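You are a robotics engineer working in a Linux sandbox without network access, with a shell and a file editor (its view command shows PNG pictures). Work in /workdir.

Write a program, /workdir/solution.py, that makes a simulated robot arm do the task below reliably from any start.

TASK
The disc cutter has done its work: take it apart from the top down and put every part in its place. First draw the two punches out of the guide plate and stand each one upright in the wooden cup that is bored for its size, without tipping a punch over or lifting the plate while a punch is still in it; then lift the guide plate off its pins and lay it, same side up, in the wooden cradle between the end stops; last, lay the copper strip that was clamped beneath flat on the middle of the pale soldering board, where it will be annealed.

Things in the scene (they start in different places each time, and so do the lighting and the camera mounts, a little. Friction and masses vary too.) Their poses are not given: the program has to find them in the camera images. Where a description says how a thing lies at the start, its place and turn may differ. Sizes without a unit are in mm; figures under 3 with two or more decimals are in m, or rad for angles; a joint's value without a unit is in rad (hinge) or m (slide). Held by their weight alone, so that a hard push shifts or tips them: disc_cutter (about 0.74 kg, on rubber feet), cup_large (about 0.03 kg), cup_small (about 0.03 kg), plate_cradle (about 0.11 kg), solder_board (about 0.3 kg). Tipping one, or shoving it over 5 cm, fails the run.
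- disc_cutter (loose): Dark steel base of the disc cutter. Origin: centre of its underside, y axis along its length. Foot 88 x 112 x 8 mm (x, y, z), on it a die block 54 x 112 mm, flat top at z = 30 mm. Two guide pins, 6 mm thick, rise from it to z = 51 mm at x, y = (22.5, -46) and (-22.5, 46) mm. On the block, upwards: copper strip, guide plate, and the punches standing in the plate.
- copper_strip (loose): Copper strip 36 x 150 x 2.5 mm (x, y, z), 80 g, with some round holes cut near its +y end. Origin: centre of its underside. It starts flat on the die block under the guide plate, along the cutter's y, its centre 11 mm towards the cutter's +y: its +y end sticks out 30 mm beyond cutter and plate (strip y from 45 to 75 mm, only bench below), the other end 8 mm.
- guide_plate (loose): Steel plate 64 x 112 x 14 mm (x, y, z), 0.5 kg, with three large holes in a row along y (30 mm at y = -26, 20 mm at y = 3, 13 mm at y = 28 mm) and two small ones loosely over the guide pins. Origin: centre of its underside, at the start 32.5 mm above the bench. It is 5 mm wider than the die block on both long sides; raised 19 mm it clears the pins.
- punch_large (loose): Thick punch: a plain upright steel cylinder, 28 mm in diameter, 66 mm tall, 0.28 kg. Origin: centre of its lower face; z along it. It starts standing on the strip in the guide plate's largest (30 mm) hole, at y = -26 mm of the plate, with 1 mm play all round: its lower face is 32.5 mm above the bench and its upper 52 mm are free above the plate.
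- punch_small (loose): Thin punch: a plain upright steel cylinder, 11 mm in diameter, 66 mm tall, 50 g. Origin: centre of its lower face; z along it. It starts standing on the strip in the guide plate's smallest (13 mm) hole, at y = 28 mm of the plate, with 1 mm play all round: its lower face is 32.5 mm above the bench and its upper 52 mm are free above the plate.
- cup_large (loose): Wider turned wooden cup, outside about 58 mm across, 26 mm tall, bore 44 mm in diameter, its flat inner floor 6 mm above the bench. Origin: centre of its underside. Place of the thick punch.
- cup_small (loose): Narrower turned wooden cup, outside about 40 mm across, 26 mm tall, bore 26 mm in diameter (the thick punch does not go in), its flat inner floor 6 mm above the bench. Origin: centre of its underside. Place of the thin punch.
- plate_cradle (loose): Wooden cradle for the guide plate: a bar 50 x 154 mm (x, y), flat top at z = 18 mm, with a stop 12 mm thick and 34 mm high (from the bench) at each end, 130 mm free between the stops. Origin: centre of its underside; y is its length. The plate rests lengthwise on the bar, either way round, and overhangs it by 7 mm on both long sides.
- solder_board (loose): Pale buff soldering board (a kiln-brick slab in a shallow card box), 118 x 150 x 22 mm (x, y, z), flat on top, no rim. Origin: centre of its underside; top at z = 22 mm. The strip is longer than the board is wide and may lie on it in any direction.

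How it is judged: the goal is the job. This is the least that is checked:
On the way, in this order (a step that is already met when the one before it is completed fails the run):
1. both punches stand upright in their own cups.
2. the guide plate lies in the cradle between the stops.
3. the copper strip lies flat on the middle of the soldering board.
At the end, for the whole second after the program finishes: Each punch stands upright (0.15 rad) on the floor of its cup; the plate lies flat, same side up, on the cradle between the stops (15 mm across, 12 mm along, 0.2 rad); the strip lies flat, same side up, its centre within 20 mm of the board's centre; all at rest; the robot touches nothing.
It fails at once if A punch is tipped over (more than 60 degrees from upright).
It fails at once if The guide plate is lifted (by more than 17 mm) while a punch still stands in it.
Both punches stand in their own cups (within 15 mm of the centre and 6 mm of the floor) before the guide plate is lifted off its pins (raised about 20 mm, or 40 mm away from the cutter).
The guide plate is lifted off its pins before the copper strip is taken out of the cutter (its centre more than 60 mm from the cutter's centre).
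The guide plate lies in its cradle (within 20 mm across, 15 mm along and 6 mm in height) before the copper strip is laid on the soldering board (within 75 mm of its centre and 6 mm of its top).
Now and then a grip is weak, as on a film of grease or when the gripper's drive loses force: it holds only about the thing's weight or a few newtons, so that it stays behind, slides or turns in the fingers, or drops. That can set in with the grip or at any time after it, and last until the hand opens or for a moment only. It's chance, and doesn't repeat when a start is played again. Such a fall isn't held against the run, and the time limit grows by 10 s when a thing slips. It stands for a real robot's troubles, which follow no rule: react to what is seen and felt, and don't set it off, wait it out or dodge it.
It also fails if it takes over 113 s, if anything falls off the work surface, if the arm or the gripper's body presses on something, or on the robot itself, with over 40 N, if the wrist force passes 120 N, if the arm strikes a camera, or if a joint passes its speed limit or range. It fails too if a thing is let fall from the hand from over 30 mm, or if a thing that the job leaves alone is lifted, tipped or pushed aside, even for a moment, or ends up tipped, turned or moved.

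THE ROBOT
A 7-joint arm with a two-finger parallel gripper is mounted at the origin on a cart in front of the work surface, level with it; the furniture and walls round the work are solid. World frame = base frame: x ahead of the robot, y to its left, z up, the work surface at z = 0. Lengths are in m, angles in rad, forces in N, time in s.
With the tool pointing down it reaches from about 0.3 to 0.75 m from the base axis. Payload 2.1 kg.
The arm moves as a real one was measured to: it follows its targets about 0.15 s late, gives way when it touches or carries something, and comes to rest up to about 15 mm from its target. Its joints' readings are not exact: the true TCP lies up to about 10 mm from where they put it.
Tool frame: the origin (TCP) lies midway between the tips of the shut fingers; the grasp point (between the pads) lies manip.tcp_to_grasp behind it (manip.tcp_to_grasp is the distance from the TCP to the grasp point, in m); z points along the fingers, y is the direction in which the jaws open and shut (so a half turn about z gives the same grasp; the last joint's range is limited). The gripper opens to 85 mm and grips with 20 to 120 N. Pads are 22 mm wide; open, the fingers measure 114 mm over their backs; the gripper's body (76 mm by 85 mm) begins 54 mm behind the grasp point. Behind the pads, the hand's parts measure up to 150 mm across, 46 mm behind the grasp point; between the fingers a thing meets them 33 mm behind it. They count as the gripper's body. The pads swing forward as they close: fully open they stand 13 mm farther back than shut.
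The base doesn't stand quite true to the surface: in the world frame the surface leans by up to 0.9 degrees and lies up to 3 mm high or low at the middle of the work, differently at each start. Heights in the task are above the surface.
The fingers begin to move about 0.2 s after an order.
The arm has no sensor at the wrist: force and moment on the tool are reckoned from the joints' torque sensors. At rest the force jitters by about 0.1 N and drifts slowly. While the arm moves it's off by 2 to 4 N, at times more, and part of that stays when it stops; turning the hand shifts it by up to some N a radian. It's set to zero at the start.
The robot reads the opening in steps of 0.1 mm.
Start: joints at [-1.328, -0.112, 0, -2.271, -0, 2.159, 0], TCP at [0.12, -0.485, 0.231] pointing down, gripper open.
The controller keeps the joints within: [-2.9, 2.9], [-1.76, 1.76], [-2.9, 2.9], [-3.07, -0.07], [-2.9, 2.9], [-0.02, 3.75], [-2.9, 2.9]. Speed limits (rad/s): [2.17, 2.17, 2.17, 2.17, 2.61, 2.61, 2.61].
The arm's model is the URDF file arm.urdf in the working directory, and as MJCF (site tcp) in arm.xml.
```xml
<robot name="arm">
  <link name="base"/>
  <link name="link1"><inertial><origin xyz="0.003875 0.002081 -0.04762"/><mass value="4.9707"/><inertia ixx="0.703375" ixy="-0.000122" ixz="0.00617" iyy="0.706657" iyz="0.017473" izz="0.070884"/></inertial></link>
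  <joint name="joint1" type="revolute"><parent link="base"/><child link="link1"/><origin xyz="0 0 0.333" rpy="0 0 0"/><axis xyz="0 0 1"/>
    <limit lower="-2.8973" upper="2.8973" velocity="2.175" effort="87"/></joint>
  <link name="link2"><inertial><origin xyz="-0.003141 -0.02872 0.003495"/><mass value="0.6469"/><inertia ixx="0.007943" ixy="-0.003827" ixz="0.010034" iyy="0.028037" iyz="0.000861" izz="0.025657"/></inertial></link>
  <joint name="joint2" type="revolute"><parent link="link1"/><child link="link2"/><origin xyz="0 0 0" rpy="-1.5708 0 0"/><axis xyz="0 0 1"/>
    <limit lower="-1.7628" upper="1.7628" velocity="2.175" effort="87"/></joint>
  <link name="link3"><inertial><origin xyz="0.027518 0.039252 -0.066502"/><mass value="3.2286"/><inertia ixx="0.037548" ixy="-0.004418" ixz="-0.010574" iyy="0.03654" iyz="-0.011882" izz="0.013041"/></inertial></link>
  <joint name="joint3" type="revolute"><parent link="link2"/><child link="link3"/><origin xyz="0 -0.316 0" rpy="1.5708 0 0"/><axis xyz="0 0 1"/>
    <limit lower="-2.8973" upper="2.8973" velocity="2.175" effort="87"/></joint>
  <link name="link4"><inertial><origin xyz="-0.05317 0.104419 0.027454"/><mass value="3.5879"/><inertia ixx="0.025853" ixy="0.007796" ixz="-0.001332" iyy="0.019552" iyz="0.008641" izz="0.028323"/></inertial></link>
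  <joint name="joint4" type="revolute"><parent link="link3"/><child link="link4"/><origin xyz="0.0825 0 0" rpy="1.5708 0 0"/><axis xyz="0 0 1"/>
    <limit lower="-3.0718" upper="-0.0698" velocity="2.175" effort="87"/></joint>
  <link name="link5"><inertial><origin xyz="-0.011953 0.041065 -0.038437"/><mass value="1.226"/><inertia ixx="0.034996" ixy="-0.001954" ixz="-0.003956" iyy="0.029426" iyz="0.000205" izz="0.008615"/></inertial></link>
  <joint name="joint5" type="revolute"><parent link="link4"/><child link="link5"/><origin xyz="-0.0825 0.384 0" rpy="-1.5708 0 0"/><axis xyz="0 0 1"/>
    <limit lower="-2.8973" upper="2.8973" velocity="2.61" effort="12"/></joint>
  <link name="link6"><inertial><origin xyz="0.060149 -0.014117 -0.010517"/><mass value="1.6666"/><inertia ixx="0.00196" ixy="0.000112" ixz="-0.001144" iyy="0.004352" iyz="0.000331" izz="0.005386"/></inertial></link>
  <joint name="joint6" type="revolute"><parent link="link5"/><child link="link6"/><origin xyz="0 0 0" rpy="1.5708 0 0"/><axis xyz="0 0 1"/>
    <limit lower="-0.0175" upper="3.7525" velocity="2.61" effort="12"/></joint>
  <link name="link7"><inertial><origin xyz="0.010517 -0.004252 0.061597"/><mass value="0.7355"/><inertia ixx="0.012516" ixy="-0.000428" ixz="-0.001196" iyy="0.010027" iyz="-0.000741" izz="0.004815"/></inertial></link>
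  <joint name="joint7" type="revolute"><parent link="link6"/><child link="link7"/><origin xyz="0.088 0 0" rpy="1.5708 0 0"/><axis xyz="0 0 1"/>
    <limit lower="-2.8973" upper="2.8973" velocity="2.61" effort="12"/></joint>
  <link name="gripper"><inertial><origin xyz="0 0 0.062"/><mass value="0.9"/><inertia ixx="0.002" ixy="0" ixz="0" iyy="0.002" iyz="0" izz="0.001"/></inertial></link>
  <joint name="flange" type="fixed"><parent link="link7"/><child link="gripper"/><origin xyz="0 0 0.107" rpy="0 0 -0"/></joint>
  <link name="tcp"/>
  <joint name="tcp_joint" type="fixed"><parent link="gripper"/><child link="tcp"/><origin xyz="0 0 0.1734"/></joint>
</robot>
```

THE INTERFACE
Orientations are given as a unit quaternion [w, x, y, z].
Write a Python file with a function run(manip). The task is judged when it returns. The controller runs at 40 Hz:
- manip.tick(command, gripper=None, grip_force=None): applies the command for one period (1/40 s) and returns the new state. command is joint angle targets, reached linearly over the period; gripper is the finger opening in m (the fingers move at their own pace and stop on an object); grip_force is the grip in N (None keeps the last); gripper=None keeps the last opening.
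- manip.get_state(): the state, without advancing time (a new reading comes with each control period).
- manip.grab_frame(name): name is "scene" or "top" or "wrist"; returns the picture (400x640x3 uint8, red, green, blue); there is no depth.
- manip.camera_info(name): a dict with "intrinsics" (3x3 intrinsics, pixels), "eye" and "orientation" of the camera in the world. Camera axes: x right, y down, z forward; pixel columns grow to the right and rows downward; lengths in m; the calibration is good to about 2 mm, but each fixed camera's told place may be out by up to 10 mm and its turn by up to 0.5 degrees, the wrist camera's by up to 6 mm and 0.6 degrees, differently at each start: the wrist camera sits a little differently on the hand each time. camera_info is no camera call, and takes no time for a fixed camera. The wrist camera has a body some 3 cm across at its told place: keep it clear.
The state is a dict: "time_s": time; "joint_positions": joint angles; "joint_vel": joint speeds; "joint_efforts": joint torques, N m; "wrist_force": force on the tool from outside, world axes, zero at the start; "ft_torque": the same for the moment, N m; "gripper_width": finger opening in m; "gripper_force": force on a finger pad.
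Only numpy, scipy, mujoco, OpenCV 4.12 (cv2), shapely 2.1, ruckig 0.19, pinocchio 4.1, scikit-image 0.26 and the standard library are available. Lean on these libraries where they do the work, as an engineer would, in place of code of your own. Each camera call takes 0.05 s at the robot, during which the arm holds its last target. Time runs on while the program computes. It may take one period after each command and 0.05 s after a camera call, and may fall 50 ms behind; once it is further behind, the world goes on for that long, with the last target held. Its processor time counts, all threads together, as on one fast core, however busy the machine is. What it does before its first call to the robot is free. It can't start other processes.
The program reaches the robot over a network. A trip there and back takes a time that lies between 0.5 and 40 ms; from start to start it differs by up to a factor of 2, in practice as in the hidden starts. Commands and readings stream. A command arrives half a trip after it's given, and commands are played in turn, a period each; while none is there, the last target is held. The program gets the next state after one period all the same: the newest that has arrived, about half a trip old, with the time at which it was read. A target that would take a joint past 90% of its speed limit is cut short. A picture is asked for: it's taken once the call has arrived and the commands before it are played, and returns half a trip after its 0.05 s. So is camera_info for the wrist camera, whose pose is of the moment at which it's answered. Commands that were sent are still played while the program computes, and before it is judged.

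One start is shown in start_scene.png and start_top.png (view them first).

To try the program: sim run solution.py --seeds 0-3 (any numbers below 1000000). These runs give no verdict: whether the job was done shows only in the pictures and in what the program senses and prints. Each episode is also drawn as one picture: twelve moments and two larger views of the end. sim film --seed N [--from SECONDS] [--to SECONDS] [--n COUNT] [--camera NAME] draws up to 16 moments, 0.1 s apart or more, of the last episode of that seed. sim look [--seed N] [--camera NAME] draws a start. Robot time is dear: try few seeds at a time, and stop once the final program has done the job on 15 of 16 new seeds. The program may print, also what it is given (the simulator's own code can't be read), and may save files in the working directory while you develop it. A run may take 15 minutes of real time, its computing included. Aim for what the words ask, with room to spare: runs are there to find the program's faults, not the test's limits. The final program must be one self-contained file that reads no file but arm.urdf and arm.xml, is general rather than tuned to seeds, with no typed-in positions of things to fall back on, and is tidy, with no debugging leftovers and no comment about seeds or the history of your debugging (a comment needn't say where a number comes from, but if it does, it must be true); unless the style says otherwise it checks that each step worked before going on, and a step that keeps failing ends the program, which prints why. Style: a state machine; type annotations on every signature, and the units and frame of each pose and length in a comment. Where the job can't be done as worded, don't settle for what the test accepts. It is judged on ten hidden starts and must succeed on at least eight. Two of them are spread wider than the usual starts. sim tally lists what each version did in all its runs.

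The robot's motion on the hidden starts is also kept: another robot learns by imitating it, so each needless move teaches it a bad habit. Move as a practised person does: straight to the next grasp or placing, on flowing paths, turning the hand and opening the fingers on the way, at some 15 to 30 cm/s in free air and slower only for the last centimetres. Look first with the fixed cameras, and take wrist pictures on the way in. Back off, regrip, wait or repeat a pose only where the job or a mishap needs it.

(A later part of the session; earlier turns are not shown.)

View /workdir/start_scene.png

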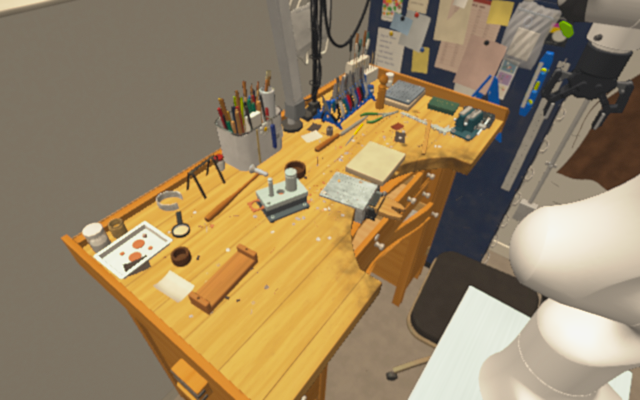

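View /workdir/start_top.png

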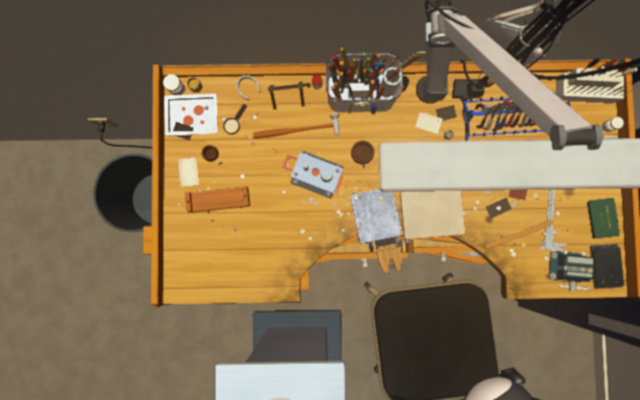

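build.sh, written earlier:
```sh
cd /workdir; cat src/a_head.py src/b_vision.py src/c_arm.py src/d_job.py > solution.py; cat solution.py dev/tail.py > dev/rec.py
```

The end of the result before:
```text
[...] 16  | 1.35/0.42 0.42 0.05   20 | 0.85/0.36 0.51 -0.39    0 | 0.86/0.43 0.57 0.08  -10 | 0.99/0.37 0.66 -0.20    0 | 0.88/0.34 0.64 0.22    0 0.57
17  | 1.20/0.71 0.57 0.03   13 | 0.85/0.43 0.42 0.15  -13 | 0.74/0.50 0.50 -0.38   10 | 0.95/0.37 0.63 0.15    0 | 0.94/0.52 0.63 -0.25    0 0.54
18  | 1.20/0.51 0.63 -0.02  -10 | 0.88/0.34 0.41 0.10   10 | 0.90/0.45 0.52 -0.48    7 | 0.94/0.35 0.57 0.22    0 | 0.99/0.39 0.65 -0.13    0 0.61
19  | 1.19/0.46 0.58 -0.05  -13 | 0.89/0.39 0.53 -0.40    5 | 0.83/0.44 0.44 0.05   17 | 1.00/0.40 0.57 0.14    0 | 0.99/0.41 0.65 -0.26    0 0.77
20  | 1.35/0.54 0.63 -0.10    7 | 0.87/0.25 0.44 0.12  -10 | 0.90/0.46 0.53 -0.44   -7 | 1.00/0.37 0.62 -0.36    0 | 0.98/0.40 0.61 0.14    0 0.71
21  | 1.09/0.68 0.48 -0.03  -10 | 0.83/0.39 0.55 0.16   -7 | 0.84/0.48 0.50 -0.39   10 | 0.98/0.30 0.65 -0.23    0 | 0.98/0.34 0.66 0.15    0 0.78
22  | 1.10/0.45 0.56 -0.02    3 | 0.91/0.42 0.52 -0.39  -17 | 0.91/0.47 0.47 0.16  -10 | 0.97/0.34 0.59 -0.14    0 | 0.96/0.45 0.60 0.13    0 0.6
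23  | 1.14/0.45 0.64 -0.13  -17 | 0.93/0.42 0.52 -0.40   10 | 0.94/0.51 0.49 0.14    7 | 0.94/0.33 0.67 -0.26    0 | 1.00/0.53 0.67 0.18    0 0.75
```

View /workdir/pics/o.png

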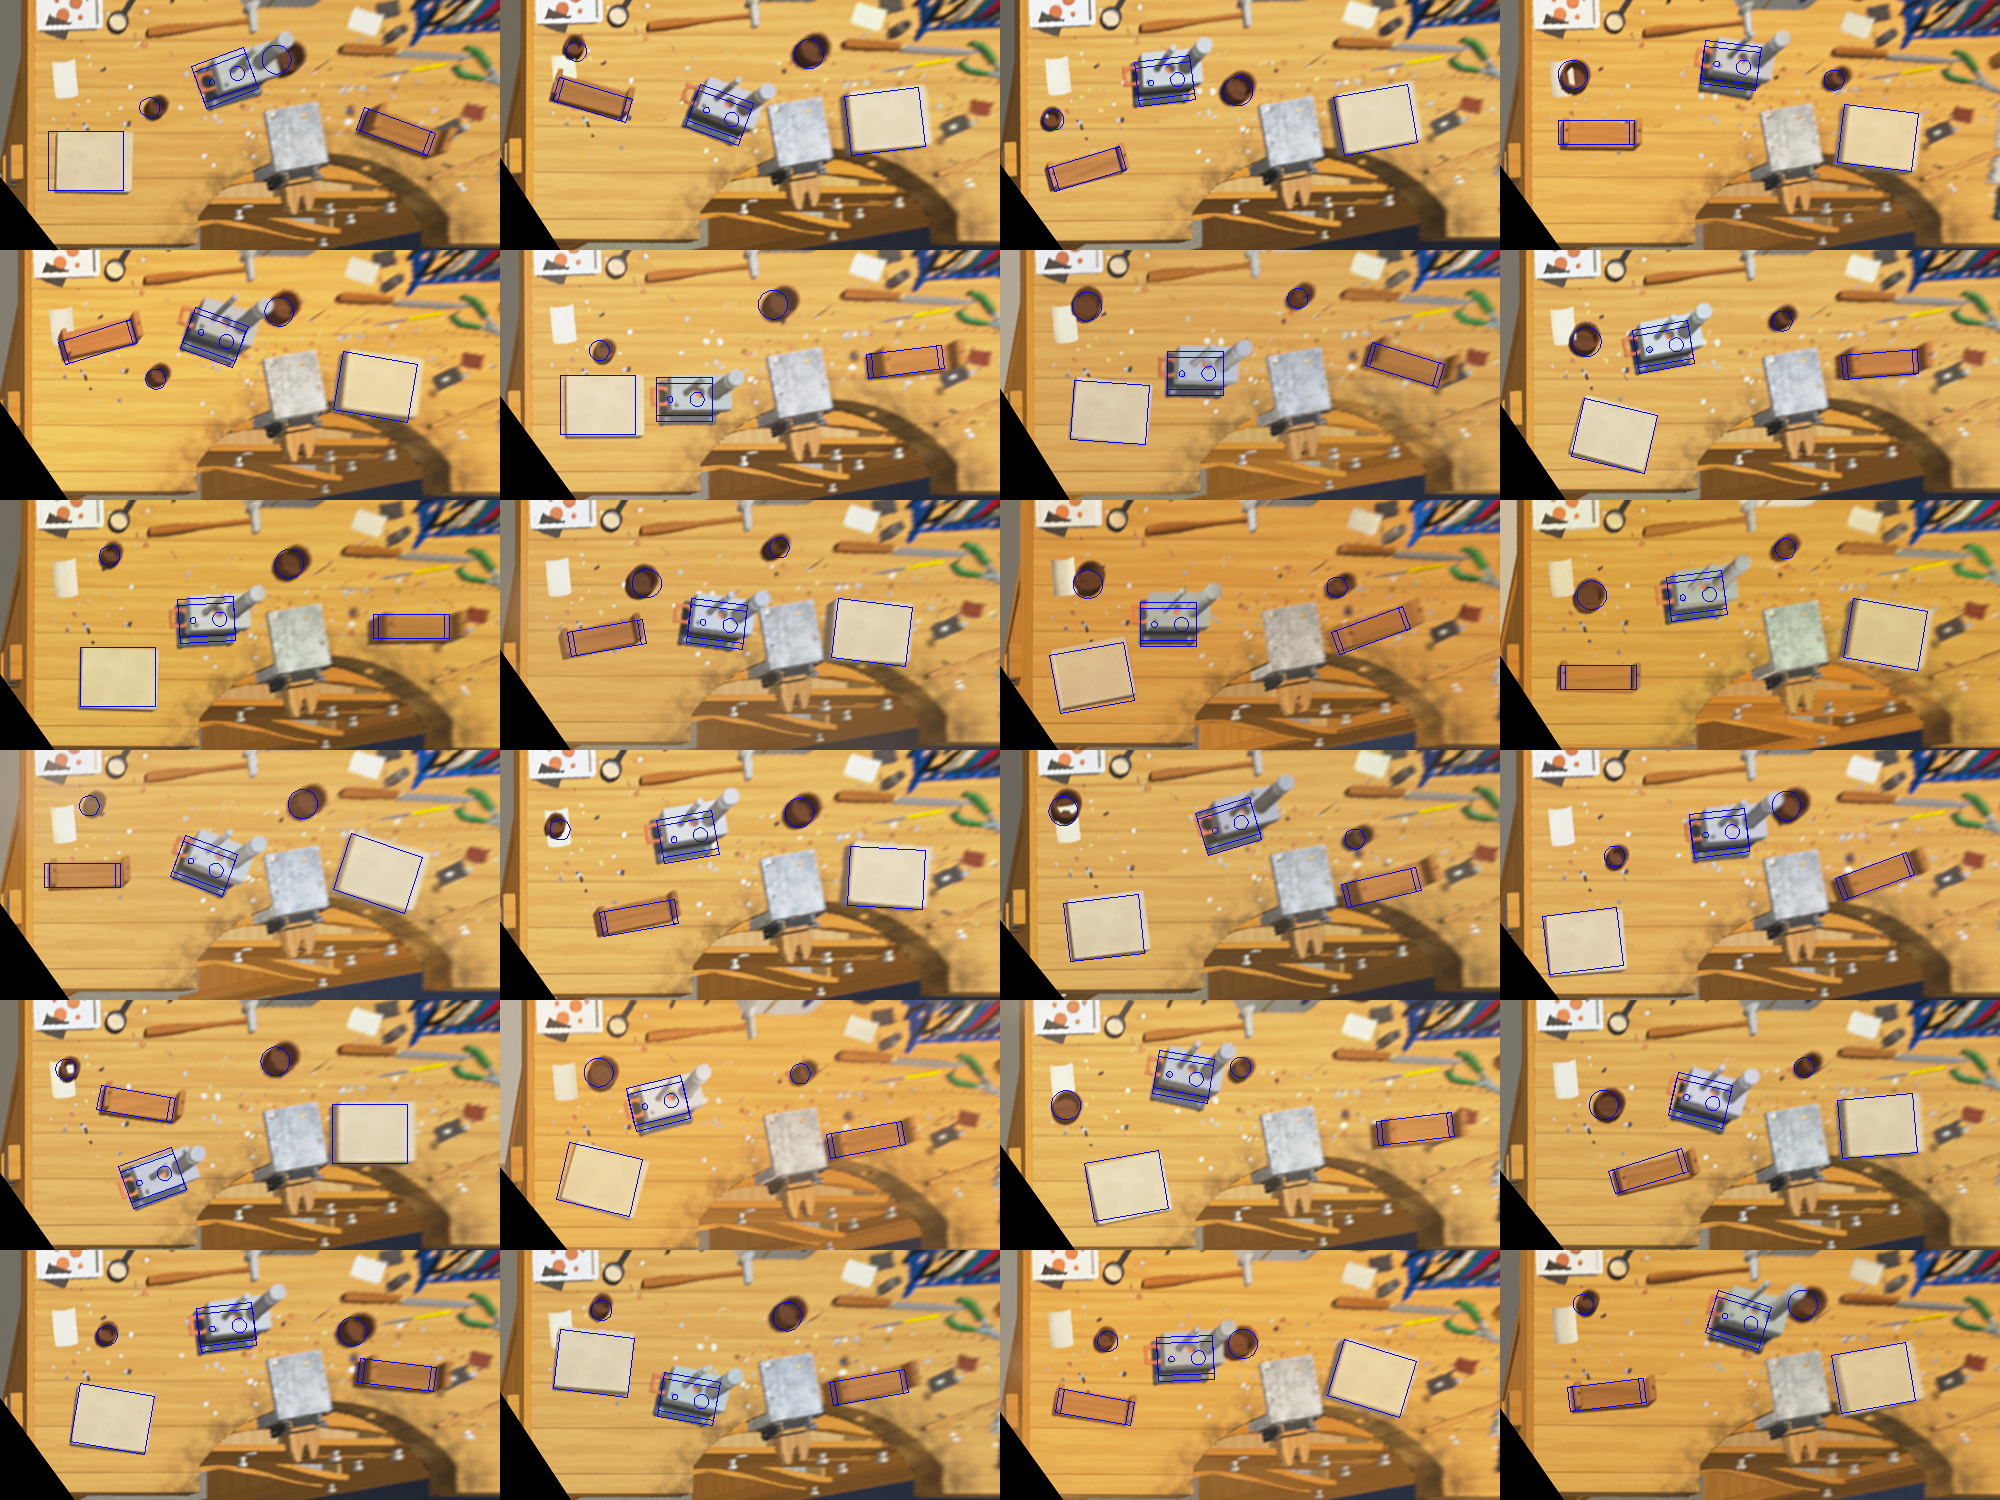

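```bash
cd /workdir && sh dev/build.sh; wc solution.py; cat src/a_head.py src/b_vision.py
```

```bash
cd /workdir && cat src/c_arm.py
```

```bash
cd /workdir && head -c 28000 src/d_job.py
```

```bash
cd /workdir && tail -c +28001 src/d_job.py; cat dev/tail.py; cat dev/build.sh
```

```text
 1456  8835 73148 solution.py
"""Take the disc cutter apart: punches into their cups, plate into the cradle, strip onto the board.

Units are m, rad, N and s; image quantities are in pixels.
Frames: "world" is the base frame as the joint readings give it (z up); "tool" has its origin at the
TCP, z along the fingers and y along the jaws; a thing's own frame is that of the task description.
A `Pose` is a 4x4 matrix that takes points from the named frame to the world, unless said otherwise.
"""
from __future__ import annotations

from dataclasses import dataclass, field
from enum import Enum, auto
from functools import cached_property
from typing import Any, Callable, Sequence

import cv2
import mujoco
import numpy as np
import shapely
from scipy.interpolate import CubicHermiteSpline
from scipy.spatial.transform import Rotation

Array = np.ndarray
Pose = np.ndarray

cv2.setNumThreads(1)


# ---------------------------------------------------------------- geometry

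def make_pose(position: Sequence[float], yaw: float = 0.0) -> Pose:
    """Upright pose at `position` (m), turned by `yaw` (rad) about z."""
    c, s = np.cos(yaw), np.sin(yaw)
    return np.array([[c, -s, 0, position[0]], [s, c, 0, position[1]], [0, 0, 1, position[2]], [0, 0, 0, 1.0]])


def nudged(pose: Pose, step: Array) -> Pose:
    """`pose` shifted by step[:3] (m) and turned about its origin by step[3:] (rad), in the parent's axes."""
    out = pose.copy()
    out[:3, :3] = cv2.Rodrigues(np.asarray(step[3:], float))[0] @ pose[:3, :3]
    out[:3, 3] += step[:3]
    return out


def apply(pose: Pose, points: Array) -> Array:
    """Points (m) of the pose's own frame, in the parent frame."""
    return points @ pose[:3, :3].T + pose[:3, 3]


def yaw_of(pose: Pose) -> float:
    """Heading (rad) of the pose's x axis in the parent frame."""
    return float(np.arctan2(pose[1, 0], pose[0, 0]))


def tilt_of(pose: Pose) -> float:
    """Angle (rad) between the pose's z axis and the parent's."""
    return float(np.arccos(np.clip(pose[2, 2], -1, 1)))


def lean_heading(pose: Pose) -> float:
    """Heading (rad) of the level axis about which the pose's z axis is tipped."""
    return float(np.arctan2(pose[0, 2], -pose[1, 2]))


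def tipped(angle: float) -> Pose:
    """A turn by `angle` (rad) about x."""
    return nudged(np.eye(4), np.array([0, 0, 0, angle, 0, 0]))


def levelled(pose: Pose) -> Pose:
    """`pose` without its tilt."""
    return make_pose(pose[:3, 3], yaw_of(pose))


def turned(pose: Pose, yaws: Sequence[float]) -> list[Pose]:
    """`pose` turned about the vertical by each of `yaws` (rad)."""
    return [nudged(pose, np.array([0, 0, 0, 0, 0, yaw])) for yaw in yaws]


def wrapped(angle: float, period: float = 2 * np.pi) -> float:
    """`angle` (rad) brought within half a period of zero."""
    return (angle + period / 2) % period - period / 2


def box(x: tuple[float, float], y: tuple[float, float], z: Sequence[float]) -> Array:
    """Corners (m) of an axis-aligned box; a single z gives a flat rectangle."""
    return np.array([(i, j, k) for i in x for j in y for k in z])


def cylinder(radius: float, z: Sequence[float], x: float = 0.0, y: float = 0.0) -> Array:
    """Rim points (m) of a cylinder along z; a single z gives a circle."""
    angles = np.linspace(0, 2 * np.pi, 32, endpoint=False)
    return np.array([(x + radius * np.cos(a), y + radius * np.sin(a), k) for k in z for a in angles])


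def footprint(points: Array) -> shapely.Geometry:
    """Convex outline of points (m) as seen from above."""
    return shapely.convex_hull(shapely.multipoints(points[:, :2]))


def both(half: float) -> tuple[float, float]:
    """The interval from -half to half."""
    return -half, half


# ---------------------------------------------------------------- the things

class Tone(Enum):
    """What sets a thing off from the wood of the bench."""
    STEEL = auto()  # grey, in light or shade
    BRIGHT = auto()  # grey and facing up
    BUFF = auto()
    DARK = auto()
    RED = auto()  # reddish, in light or shade
    COPPER = auto()  # reddish and facing up


@dataclass(frozen=True, eq=False)
class Shape:
    """A thing as the cameras see it: convex pieces and holes, as points in m in its own frame."""
    name: str
    tone: Tone
    pieces: tuple[Array, ...]
    holes: tuple[Array, ...] = ()
    period: float = np.pi  # rad of yaw after which it looks the same; 0 if it is round


# Lengths in m; heights in the frame of the thing named.
PUNCH_LENGTH = 0.066
PLATE_THICKNESS = 0.014
DIE_TOP = 0.030
PLATE_SEAT = 0.0325
PIN_TOP = 0.051
CUP_FLOOR = 0.006
CUP_RIM = 0.026
CRADLE_BAR = 0.018
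BOARD_TOP = 0.022
THICK_RADIUS, THICK_Y = 0.014, -0.026
THIN_RADIUS, THIN_Y = 0.0055, 0.028
STRIP_Y = 0.011

PUNCH_SPAN = (PLATE_SEAT, PLATE_SEAT + PUNCH_LENGTH)
PLATE_BODY = box(both(0.032), both(0.056), (0, PLATE_THICKNESS))
CUTTER = Shape("disc cutter", Tone.STEEL, (
    box(both(0.044), both(0.056), (0, 0.008)),
    box(both(0.032), both(0.056), (0.008, PLATE_SEAT + PLATE_THICKNESS)),
    cylinder(THICK_RADIUS, PUNCH_SPAN, y=THICK_Y),
    cylinder(THIN_RADIUS, PUNCH_SPAN, y=THIN_Y)), period=2 * np.pi)
STRIP_TAB = box(both(0.016), (0.062, 0.083), (PLATE_SEAT,))  # copper beside the cut hole, cutter frame
PLATE = Shape("guide plate", Tone.BRIGHT, (box(both(0.032), both(0.056), (PLATE_THICKNESS,)),), holes=tuple(
    cylinder(radius, (PLATE_THICKNESS,), y=y) for radius, y in ((0.015, THICK_Y), (0.010, 0.003), (0.0065, THIN_Y))),
    period=2 * np.pi)
STRIP = Shape("copper strip", Tone.COPPER, (box(both(0.018), both(0.075), (0, 0.0025)),))
THICK = Shape("thick punch", Tone.STEEL, (cylinder(THICK_RADIUS, (0, PUNCH_LENGTH)),), period=0)
THIN = Shape("thin punch", Tone.STEEL, (cylinder(THIN_RADIUS, (0, PUNCH_LENGTH)),), period=0)
PUNCHES = (THICK, THIN)
WIDE_CUP = Shape("wide cup", Tone.DARK, (cylinder(0.029, (0.002, CUP_RIM - 0.001)),), period=0)
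NARROW_CUP = Shape("narrow cup", Tone.DARK, (cylinder(0.020, (0.002, CUP_RIM - 0.001)),), period=0)
CRADLE = Shape("cradle", Tone.RED, (  # 1 mm less all round, for its rounded edges
    box(both(0.024), both(0.076), (0, CRADLE_BAR)),
    box(both(0.024), (0.066, 0.076), (0, 0.033)),
    box(both(0.024), (-0.076, -0.066), (0, 0.033))))
BOARD = Shape("soldering board", Tone.BUFF, (box(both(0.059), both(0.075), (0, BOARD_TOP)),))


# ---------------------------------------------------------------- the hand

# Lengths in m, tool frame.
FULL_OPENING = 0.085
PAD_HALF_WIDTH = 0.011
PAD_LENGTH = 0.0375
RUBBER = 0.0012  # thickness of the pads' black facing
KNUCKLES = np.vstack([box(both(0.02), both(0.07), (-0.065, -0.12)), box(both(0.04), both(0.043), (-0.073, -0.12))])


def pad_setback(opening: float) -> float:
    """How far (m) the fingertips stand behind the TCP at `opening` (m): they swing on 57.5 mm links."""
    return float(0.0572 - np.sqrt(0.0575 ** 2 - (opening / 2 - 0.0057) ** 2))


def hand_pieces(opening: float) -> list[Array]:
    """Convex pieces (m, tool frame) that cover the hand in the wrist picture."""
    tip, inner = -pad_setback(opening), opening / 2
    pieces = [box(both(0.015), both(0.045), (-0.075, -0.062))]
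    for side in (-1, 1):
        pieces.append(box(both(PAD_HALF_WIDTH), (side * inner, side * (inner + 0.014)), (tip, tip - PAD_LENGTH)))
        knuckle = box(both(0.015), (side * (inner + 0.005), side * (inner + 0.028)), (tip - 0.035, tip - 0.050))
        pieces.append(np.vstack([knuckle, box(both(0.019), (side * 0.014, side * 0.070), (-0.085,))]))
    return pieces


# ---------------------------------------------------------------- vision

MAX_REACH = 0.79  # m from the base axis
WORK_AREA = np.array([[0.22, -0.75], [0.80, 0.50]])  # m, world: the bench within the arm's reach
GAMMA = 1.7  # power of the pixel values at which a blurred edge is found in its true place


def ramp(value: Array, low: float, high: float) -> Array:
    """0 at `low`, 1 at `high`, clipped."""
    return np.clip((value - low) / (high - low), 0, 1)


def sample(image: Array, pixels: Array) -> Array:
    """Bilinear samples of `image` at an (n, m, 2) array of (column, row)."""
    return cv2.remap(image, pixels.astype(np.float32), None, cv2.INTER_LINEAR, borderMode=cv2.BORDER_REPLICATE)


class View:
    """One picture with its camera's intrinsics (pixels) and pose (world)."""

    def __init__(self, image: Array, intrinsics: Array, camera: Pose) -> None:
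        self.rgb = image.astype(np.float32) + 8
        self.intrinsics = intrinsics
        self.camera = camera
        self.hidden = np.zeros(image.shape[:2], np.uint8)
        self._classes: dict[Tone, Array] = {}

    def project(self, points: Array) -> Array:
        """Pixels (column, row) of world points (m)."""
        local = (points - self.camera[:3, 3]) @ self.camera[:3, :3]
        return local[..., :2] / np.maximum(local[..., 2:], 0.01) * self.intrinsics[0, 0] + self.intrinsics[:2, 2]

    def hide(self, pieces: Sequence[Array]) -> None:
        """Mark what lies behind convex pieces (m, world) as not visible."""
        for piece in pieces:
            hull = cv2.convexHull(np.round(self.project(piece)).astype(np.int32))
            cv2.fillConvexPoly(self.hidden, hull, 1)
            cv2.polylines(self.hidden, [hull], True, 1, 7)

    def hide_lamp(self) -> None:
        """Mark pale areas far larger than any of the things: something hangs before the camera there."""
        pale = ((self.paleness > 0.65) & (self.rgb[..., 1] > 0.8 * self.wood[1])).astype(np.uint8)
        self.hidden |= cv2.dilate(cv2.morphologyEx(pale, cv2.MORPH_OPEN, np.ones((25, 101))), np.ones((7, 7)))

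    def shows(self, pixels: Array) -> Array:
        """Which pixels are inside the picture and not hidden."""
        rows, columns = self.hidden.shape
        u, v = np.round(pixels[..., 0]).astype(int), np.round(pixels[..., 1]).astype(int)
        inside = (u >= 3) & (u < columns - 3) & (v >= 3) & (v < rows - 3)
        return inside & (self.hidden[v.clip(0, rows - 1), u.clip(0, columns - 1)] == 0)

    @cached_property
    def wood(self) -> Array:
        """Colour of the bench in this picture, the reference for all others."""
        colours = self.rgb[::5, ::5].reshape(-1, 3)
        r, g, b = colours.T
        woody = colours[(b < 0.55 * r) & (g > 0.6 * r) & (r > 90)]
        if len(woody) < 50:
            return np.median(colours, axis=0)
        return np.median(woody[woody[:, 0] >= np.percentile(woody[:, 0], 30)], axis=0)

    @cached_property
    def paleness(self) -> Array:
        """0 for the bench's hue, 1 for grey."""
        blue = min(self.wood[2] / self.wood[0], 0.6)
        return (self.rgb[..., 2] / self.rgb[..., 0] - blue) / (1 - blue)

    def contrast(self, tone: Tone, rgb: Array) -> Array:
        """A measure of colours that is about 0 on the bench and about 1 on a thing of this tone."""
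        r, g, b = np.moveaxis(rgb / self.wood, -1, 0)
        if tone is Tone.DARK:
            return (1 - r ** GAMMA) / 0.7
        if tone is Tone.RED:
            return (1 - g / r) / 0.15
        if tone is Tone.COPPER:
            return (r ** GAMMA - g ** GAMMA) / 0.3
        if tone is Tone.BRIGHT:
            return (b ** GAMMA - 1) / 3
        return (b / r - 1) / 0.8

    def likeness(self, tone: Tone) -> Array:
        """Per pixel, from 0 to 1, how well it fits a thing of this tone."""
        if tone not in self._classes:
            light = self.rgb[..., 0] / self.wood[0]
            if tone is Tone.STEEL:
                fit = ramp(self.paleness, 0.4, 0.85)
            elif tone is Tone.BRIGHT:
                fit = self.likeness(Tone.STEEL) * ramp(self.rgb[..., 2] / self.wood[2], 1.1, 1.6)
            elif tone is Tone.BUFF:
                fit = ramp(self.paleness, 0.15, 0.3) * ramp(self.paleness, 0.92, 0.76) * ramp(light, 0.3, 0.5)
            elif tone is Tone.DARK:
                fit = ramp(light, 0.8, 0.62) * ramp(self.paleness, 0.7, 0.5)
            else:
                fit = ramp(self.contrast(Tone.RED, self.rgb), 0.15, 0.55)
            self._classes[tone] = fit.astype(np.float32)
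        return self._classes[tone]


def outline(view: View, shape: Shape, pose: Pose, spacing: float, holes: bool = False) -> tuple[Array, Array]:
    """Points (m, world) on the shape's outline, `spacing` pixels apart, and their outward image normals."""
    rims = []
    for piece in shape.pieces + (shape.holes if holes else ()):
        corners = apply(pose, piece)
        pixels = view.project(corners)
        order = cv2.convexHull(pixels.astype(np.float32), returnPoints=False).ravel()
        order = np.append(order, order[0])
        sides = np.diff(pixels[order], axis=0)
        lengths = np.hypot(*sides.T) + 1e-9
        rims.append((corners[order], pixels[order[:-1]], sides[:, ::-1] * (1, -1) / lengths[:, None], lengths))
    points, normals = [], []
    for index, (corners, _, outward, lengths) in enumerate(rims):
        ends = np.cumsum(lengths)
        along = np.arange(spacing / 2, min(ends[-1], 3000), spacing)
        side = np.searchsorted(ends, along)
        share = 1 - (ends[side] - along) / lengths[side]
        rim, normal = corners[side] + share[:, None] * (corners[side + 1] - corners[side]), outward[side]
        keep = np.ones(len(rim), bool)
        if index >= len(shape.pieces):
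            normal = -normal
        else:
            beyond = view.project(rim) + normal
            for other, (_, origins, directions, _) in enumerate(rims[:len(shape.pieces)]):
                if other != index:
                    keep &= (beyond @ directions.T > np.sum(origins * directions, axis=1)).any(axis=1)
        points.append(rim[keep])
        normals.append(normal[keep])
    return np.vstack(points), np.vstack(normals)


@dataclass
class Match:
    """A thing's pose (world), how well the picture bears it out (0 to 1), and how much of it shows (0 to 1)."""
    pose: Pose
    score: float
    seen: float


def search(view: View, shape: Shape, poses: Sequence[Pose], reach: float) -> Match:
    """Slide each pose level by up to `reach` (m) and return the one whose outline best parts thing from bench."""
    likeness = view.likeness(shape.tone)
    best = Match(poses[0], -1.0, 0.0)
    steps = np.linspace(-reach, reach, 2 * min(int(reach / 0.003), 8) + 1)
    shifts = np.array([(x, y, 0) for x in steps for y in steps])
    for pose in poses:
        centre = apply(pose, np.vstack(shape.pieces)).mean(axis=0)
        scale = view.intrinsics[0, 0] / np.linalg.norm(centre - view.camera[:3, 3])  # pixels per m
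        size = np.ptp(np.vstack(shape.pieces), axis=0).max()
        points, normals = outline(view, shape, pose, max(2.0, size * scale / 24))
        pixels = view.project(points[None] + shifts[:, None])
        margin = normals * max(1.8, 0.0035 * scale)
        visible = view.shows(pixels + margin) & view.shows(pixels - margin)
        step = sample(likeness, pixels - margin) - sample(likeness, pixels + margin)
        seen = visible.mean(axis=1)
        scores = (step * visible).mean(axis=1) / (seen + 0.1) * 1.1
        k = int(np.argmax(scores))
        if scores[k] > best.score:
            best = Match(nudged(pose, np.r_[shifts[k], 0, 0, 0]), float(scores[k]), float(seen[k]))
    return best


def find_edges(view: View, pixels: Array, normals: Array, radius: float,
               measure: Callable[[Array], Array]) -> tuple[Array, Array]:
    """Offset (pixels) along each normal at which `measure` of the colour falls most, and by how much it falls."""
    offsets = np.arange(-radius - 1.5, radius + 1.6, 0.5)
    lines = pixels[:, None] + offsets[None, :, None] * normals[:, None]
    aside = (normals[:, ::-1] * (1, -1))[:, None]
    profile = measure(sum(sample(view.rgb, lines + k * aside) for k in (-1, 0, 1)) / 3)
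    fall = profile[:, :-4] - profile[:, 4:]
    offsets = offsets[2:-2]
    peak = 1 + np.argmax((fall * np.exp(-0.5 * (offsets / radius) ** 2))[:, 1:-1], axis=1)
    before, at, after = (fall[np.arange(len(peak)), peak + k] for k in (-1, 0, 1))
    fraction = np.clip(0.5 * (after - before) / np.maximum(2 * at - before - after, 1e-6), -1, 1)
    return offsets[peak] + 0.5 * fraction, at


def align(view: View, pose: Pose, edges: Callable[[Pose], tuple[Array, Array]], measure: Callable[[Array], Array],
          spread: Array, radii: Sequence[float]) -> Match:
    """Robustly fit model edges to the picture; `spread` is the prior's deviation (3 x m, 3 x rad, world axes)."""
    total = np.zeros(6)
    score = seen = 0.0
    for radius in radii:
        points, normals = edges(pose)
        pixels = view.project(points)
        visible = view.shows(pixels + 2 * normals) & view.shows(pixels - 2 * normals)
        if visible.sum() < 8:
            return Match(pose, 0.0, 0.0)
        points, normals, pixels = points[visible], normals[visible], pixels[visible]
        offsets, falls = find_edges(view, pixels, normals, radius, measure)
        by_shift = np.stack([np.sum((view.project(points + 1e-5 * axis) - pixels) * normals, axis=1) / 1e-5
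                             for axis in np.eye(3)], axis=1)
        jacobian = np.hstack([by_shift, np.cross(points - pose[:3, 3], by_shift)])
        clarity = ramp(falls, 0.05, 0.2)
        step = np.zeros(6)
        for tolerance in np.geomspace(radius, max(0.5, radius / 5), 4):
            weights = clarity / (1 + ((offsets - jacobian @ step) / tolerance) ** 2) ** 2
            weighted = jacobian.T * weights
            step = np.linalg.solve(weighted @ jacobian + np.diag(spread ** -2), weighted @ offsets - total / spread ** 2)
        total += step
        pose = nudged(pose, step)
        score, seen = float(np.mean(clarity * (abs(offsets - jacobian @ step) < 1.3))), float(visible.mean())
    return Match(pose, score, seen)


def refine(view: View, shape: Shape, pose: Pose, height: float, tilt: float = 0.005, level: float = 0.02) -> Match:
    """Fit a thing's outline to the picture, starting within a few pixels. The last three arguments say how
    uncertain the pose is: in height (m), in tilt (rad) and sideways (m)."""
    spread = np.array([level, level, height, tilt, tilt, 0.2 if shape.period else tilt])
    return align(view, pose, lambda at: outline(view, shape, at, 3.0, holes=True),
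                 lambda rgb: view.contrast(shape.tone, rgb), spread, (8, 5, 3, 2.5))


def candidates(view: View, shape: Shape, area: Array, bench: float, count: int) -> list[Pose]:
    """Likely places of a flat-lying thing; `area` is [[x0, y0], [x1, y1]] and `bench` a height (m, world)."""
    cell = 0.004
    corners = np.vstack(shape.pieces)
    half = abs(corners[:, :2]).max(axis=0)
    x, y = np.meshgrid(*(np.arange(area[0, k], area[1, k], cell) for k in (0, 1)), indexing="ij")
    pixels = view.project(np.stack([x, y, np.full_like(x, bench + min(corners[:, 2].max(), 0.05) / 2)], axis=-1))
    chart = np.where(view.shows(pixels), sample(view.likeness(shape.tone), pixels), 0.2).astype(np.float32)
    cells = int((np.hypot(*half) + 0.02) / cell)
    u, v = np.mgrid[-cells:cells + 1, -cells:cells + 1] * cell
    yaws = np.arange(0, np.pi, np.pi / 18) if shape.period else np.zeros(1)
    responses = []
    for yaw in yaws:
        c, s = np.cos(yaw), np.sin(yaw)
        outside = (np.maximum(abs(c * u + s * v) - half[0], abs(c * v - s * u) - half[1]) if shape.period
                   else np.hypot(u, v) - half[0])
        core, ring = outside < 0, (outside > 0.004) & (outside < 0.018)
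        responses.append(cv2.filter2D(chart, -1, core / core.sum() - ring / ring.sum()))
    response, heading = np.max(responses, axis=0), np.argmax(responses, axis=0)
    response[np.hypot(x, y) > MAX_REACH] = -1
    poses = []
    for _ in range(count):
        at = np.unravel_index(np.argmax(response), response.shape)
        poses.append(make_pose((x[at], y[at], bench), yaws[heading[at]]))
        response[np.hypot(x - x[at], y - y[at]) < 0.04] = -1
    return poses


def locate(views: Sequence[View], shape: Shape, taken: Sequence[Pose]) -> Match:
    """The place (world) that the fixed cameras best agree on for a thing, away from places already `taken`."""
    places: list[Pose] = []
    for view in views:
        for pose in candidates(view, shape, WORK_AREA, 0.0, 3):
            if all(np.linalg.norm(pose[:2, 3] - other[:2, 3]) > 0.025 for other in places) and all(
                    np.linalg.norm(pose[:2, 3] - other[:2, 3]) > 0.05 for other in taken):
                places.append(pose)
    best = Match(np.eye(4), 0.0, 0.0)
    ends = (0, np.pi) if shape is CUTTER else (0,)
    for place in places:
        for start in turned(place, ends):
            matches = [search(view, shape, turned(start, (-0.12, 0, 0.12) if shape.period else (0,)), 0.024)
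                       for view in views]
            weights = np.array([match.seen ** 2 + 1e-6 for match in matches])
            score = np.average([match.score for match in matches], weights=weights)
            if shape is CUTTER:
                score += 0.5 * np.average([sample(view.likeness(Tone.RED), view.project(
                    apply(match.pose, STRIP_TAB))[None]).mean() for view, match in zip(views, matches)], weights=weights)
            if score > best.score:
                weights *= [max(match.score, 0.01) ** 2 for match in matches]
                position = np.average([match.pose[:3, 3] for match in matches], axis=0, weights=weights)
                turn = np.average([wrapped(yaw_of(match.pose) - yaw_of(start)) for match in matches], weights=weights)
                best = Match(make_pose(position, yaw_of(start) + turn), float(score), max(m.seen for m in matches))
    return best



def best_fit(view: View, shape: Shape, starts: Sequence[Match], height: float, tilt: float, level: float) -> Match:
    """The best of the fits from the most promising `starts`; the uncertainties are as for `refine`."""
    fits = []
    for start in sorted(starts, key=lambda match: -match.score)[:4]:
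        pose = refine(view, shape, start.pose, height, tilt, level).pose
        fits.append(refine(view, shape, pose, height, tilt, level))
    return max(fits, key=lambda match: match.score * min(1.0, match.seen + 0.5))


def right_way_up(view: View, shape: Shape, pose: Pose) -> Pose:
    """The pose (world) of a toppled punch, turned end for end if the groove near its top is at the other end."""
    radius = shape.pieces[0][:, 0].max()
    eye = apply(np.linalg.inv(pose), view.camera[:3, 3])
    around = np.arctan2(eye[1], eye[0]) + np.linspace(-1.3, 1.3, 9)
    along = np.linspace(0.003, 0.013, 14)
    roughness = []
    for heights in (along, PUNCH_LENGTH - along):
        lines = np.array([[(radius * np.cos(a), radius * np.sin(a), z) for z in heights] for a in around])
        colours = sample(view.rgb, view.project(apply(pose, lines)))
        roughness.append(np.abs(colours[:, :-4] - 2 * colours[:, 2:-2] + colours[:, 4:]).mean())
    return pose if roughness[1] >= roughness[0] else pose @ make_pose((0, 0, PUNCH_LENGTH)) @ tipped(np.pi)


def find_loose(view: View, shape: Shape, spot: Array, place: Pose) -> Match:
    """Find a dropped part near `spot` (m, world, at bench height); `place` is its pose (world) when put away."""
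    area = spot[:2] + np.array([[-0.2, -0.2], [0.2, 0.2]])
    guesses: list[list[Pose]] = [[place]]
    for level in spot[2] + np.array([0, BOARD_TOP]):
        if shape in PUNCHES:
            lay = make_pose((0, PUNCH_LENGTH / 2, shape.pieces[0][:, 0].max())) @ tipped(np.pi / 2)
            lying = Shape(shape.name, shape.tone, (apply(lay, shape.pieces[0]),))
            for pose in candidates(view, lying, area, level, 5):
                guesses.append([at @ lay for at in turned(pose, (-0.08, 0, 0.08))])
                ray = (pose @ lay)[:3] @ (0, 0, PUNCH_LENGTH / 2, 1) - view.camera[:3, 3]
                middle = view.camera[:3, 3] + ray * (level + PUNCH_LENGTH / 2 - view.camera[2, 3]) / ray[2]
                guesses.append([make_pose(middle - (0, 0, PUNCH_LENGTH / 2))])
        else:
            ends = np.arange(0, shape.period - 0.1, np.pi)
            guesses += [turned(pose, end + np.array([-0.08, 0, 0.08]))
                        for pose in candidates(view, shape, area, level, 2) for end in ends]
    if shape in PUNCHES:
        guesses += [[at @ make_pose((0, 0.005, 0.003)) @ tipped(lean) for lean in (0.3, 0.5, 0.7)]
                    for at in turned(place, np.arange(0, 2 * np.pi, np.pi / 6))]
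    starts = [search(view, shape, poses, 0.009) for poses in guesses]
    match = best_fit(view, shape, [start for start in starts if start.seen > 0.5] or starts, 0.015, 0.15, 0.02)
    if shape in PUNCHES and tilt_of(match.pose) > 1.0:
        match.pose = right_way_up(view, shape, match.pose)
    return match


def pad_edges(opening: float) -> tuple[Array, Array, Array]:
    """Points on the open pads' sharp edges, the edges' directions, and the way to their dark side (m, tool frame)."""
    tip, inner, half = -pad_setback(opening), opening / 2, PAD_HALF_WIDTH
    rows = []
    for side in (-1, 1):
        for x in np.linspace(-0.006, 0.008, 10):  # tip of the gripping face
            rows.append(((x, side * inner, tip), (1, 0, 0), (0, 0, -1)))
        for z in np.linspace(tip - 0.003, tip - 0.022, 14):  # far edge of the gripping face
            rows.append(((half, side * inner, z), (0, 0, 1), (-1, 0, 0)))
        for z in np.linspace(tip - 0.006, tip - 0.034, 20):  # where the grey backing meets the black rubber
            rows.append(((-half, side * (inner + RUBBER), z), (0, 0, 1), (0, -side, 0)))
        for y in np.linspace(0.0025, 0.0065, 6):  # bright upper end of the backing
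            rows.append(((-half, side * (inner + y), tip - PAD_LENGTH), (0, 1, 0), (0, 0, 1)))
    points, directions, darker = np.array(rows).transpose(1, 0, 2)
    return points, directions, darker


def calibrate_mount(image: Array, intrinsics: Array, told: Pose, opening: float) -> Match:
    """The wrist camera's true pose in the tool frame, from where it sees the pads; `told` is the nominal one."""
    view = View(image, intrinsics, np.eye(4))
    points, directions, darker = pad_edges(opening)

    def edges(camera_to_tool: Pose) -> tuple[Array, Array]:
        """The pads' edges (m, camera frame) and their image normals; the pose turns about the camera."""
        seen_at, along, towards = (apply(camera_to_tool, apply(np.linalg.inv(told), points + 1e-4 * offset))
                                   for offset in (0, directions, darker))
        pixels = view.project(seen_at)
        normals = (view.project(along) - pixels)[:, ::-1] * (1, -1)
        normals *= np.sign(np.sum(normals * (view.project(towards) - pixels), axis=1))[:, None]
        return seen_at, normals / np.linalg.norm(normals, axis=1, keepdims=True)

    def brightness(rgb: Array) -> Array:
        """Light along each profile, relative to its brightest spot."""
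        return (rgb[..., 1] / rgb[..., 1].max(axis=1, keepdims=True)) ** GAMMA

    steps = np.arange(-0.007, 0.0071, 0.001)
    shifts = np.array([(x, y, z) for x in steps for y in steps for z in steps[1::2]])
    seen_at, normals = edges(np.eye(4))
    pixels = view.project(seen_at[None] + shifts[:, None])
    light = np.sqrt(view.rgb[..., 1] / 100)
    fit = np.clip(sample(light, pixels - 2 * normals) - sample(light, pixels + 2 * normals), -0.3, 0.3).mean(axis=1)
    spread = np.array([0.01, 0.01, 0.01, 0.008, 0.008, 0.008])
    match = align(view, make_pose(shifts[np.argmax(fit)]), edges, brightness, spread, (5, 3, 2, 2))
    return Match(told @ np.linalg.inv(match.pose), match.score, match.seen)
```

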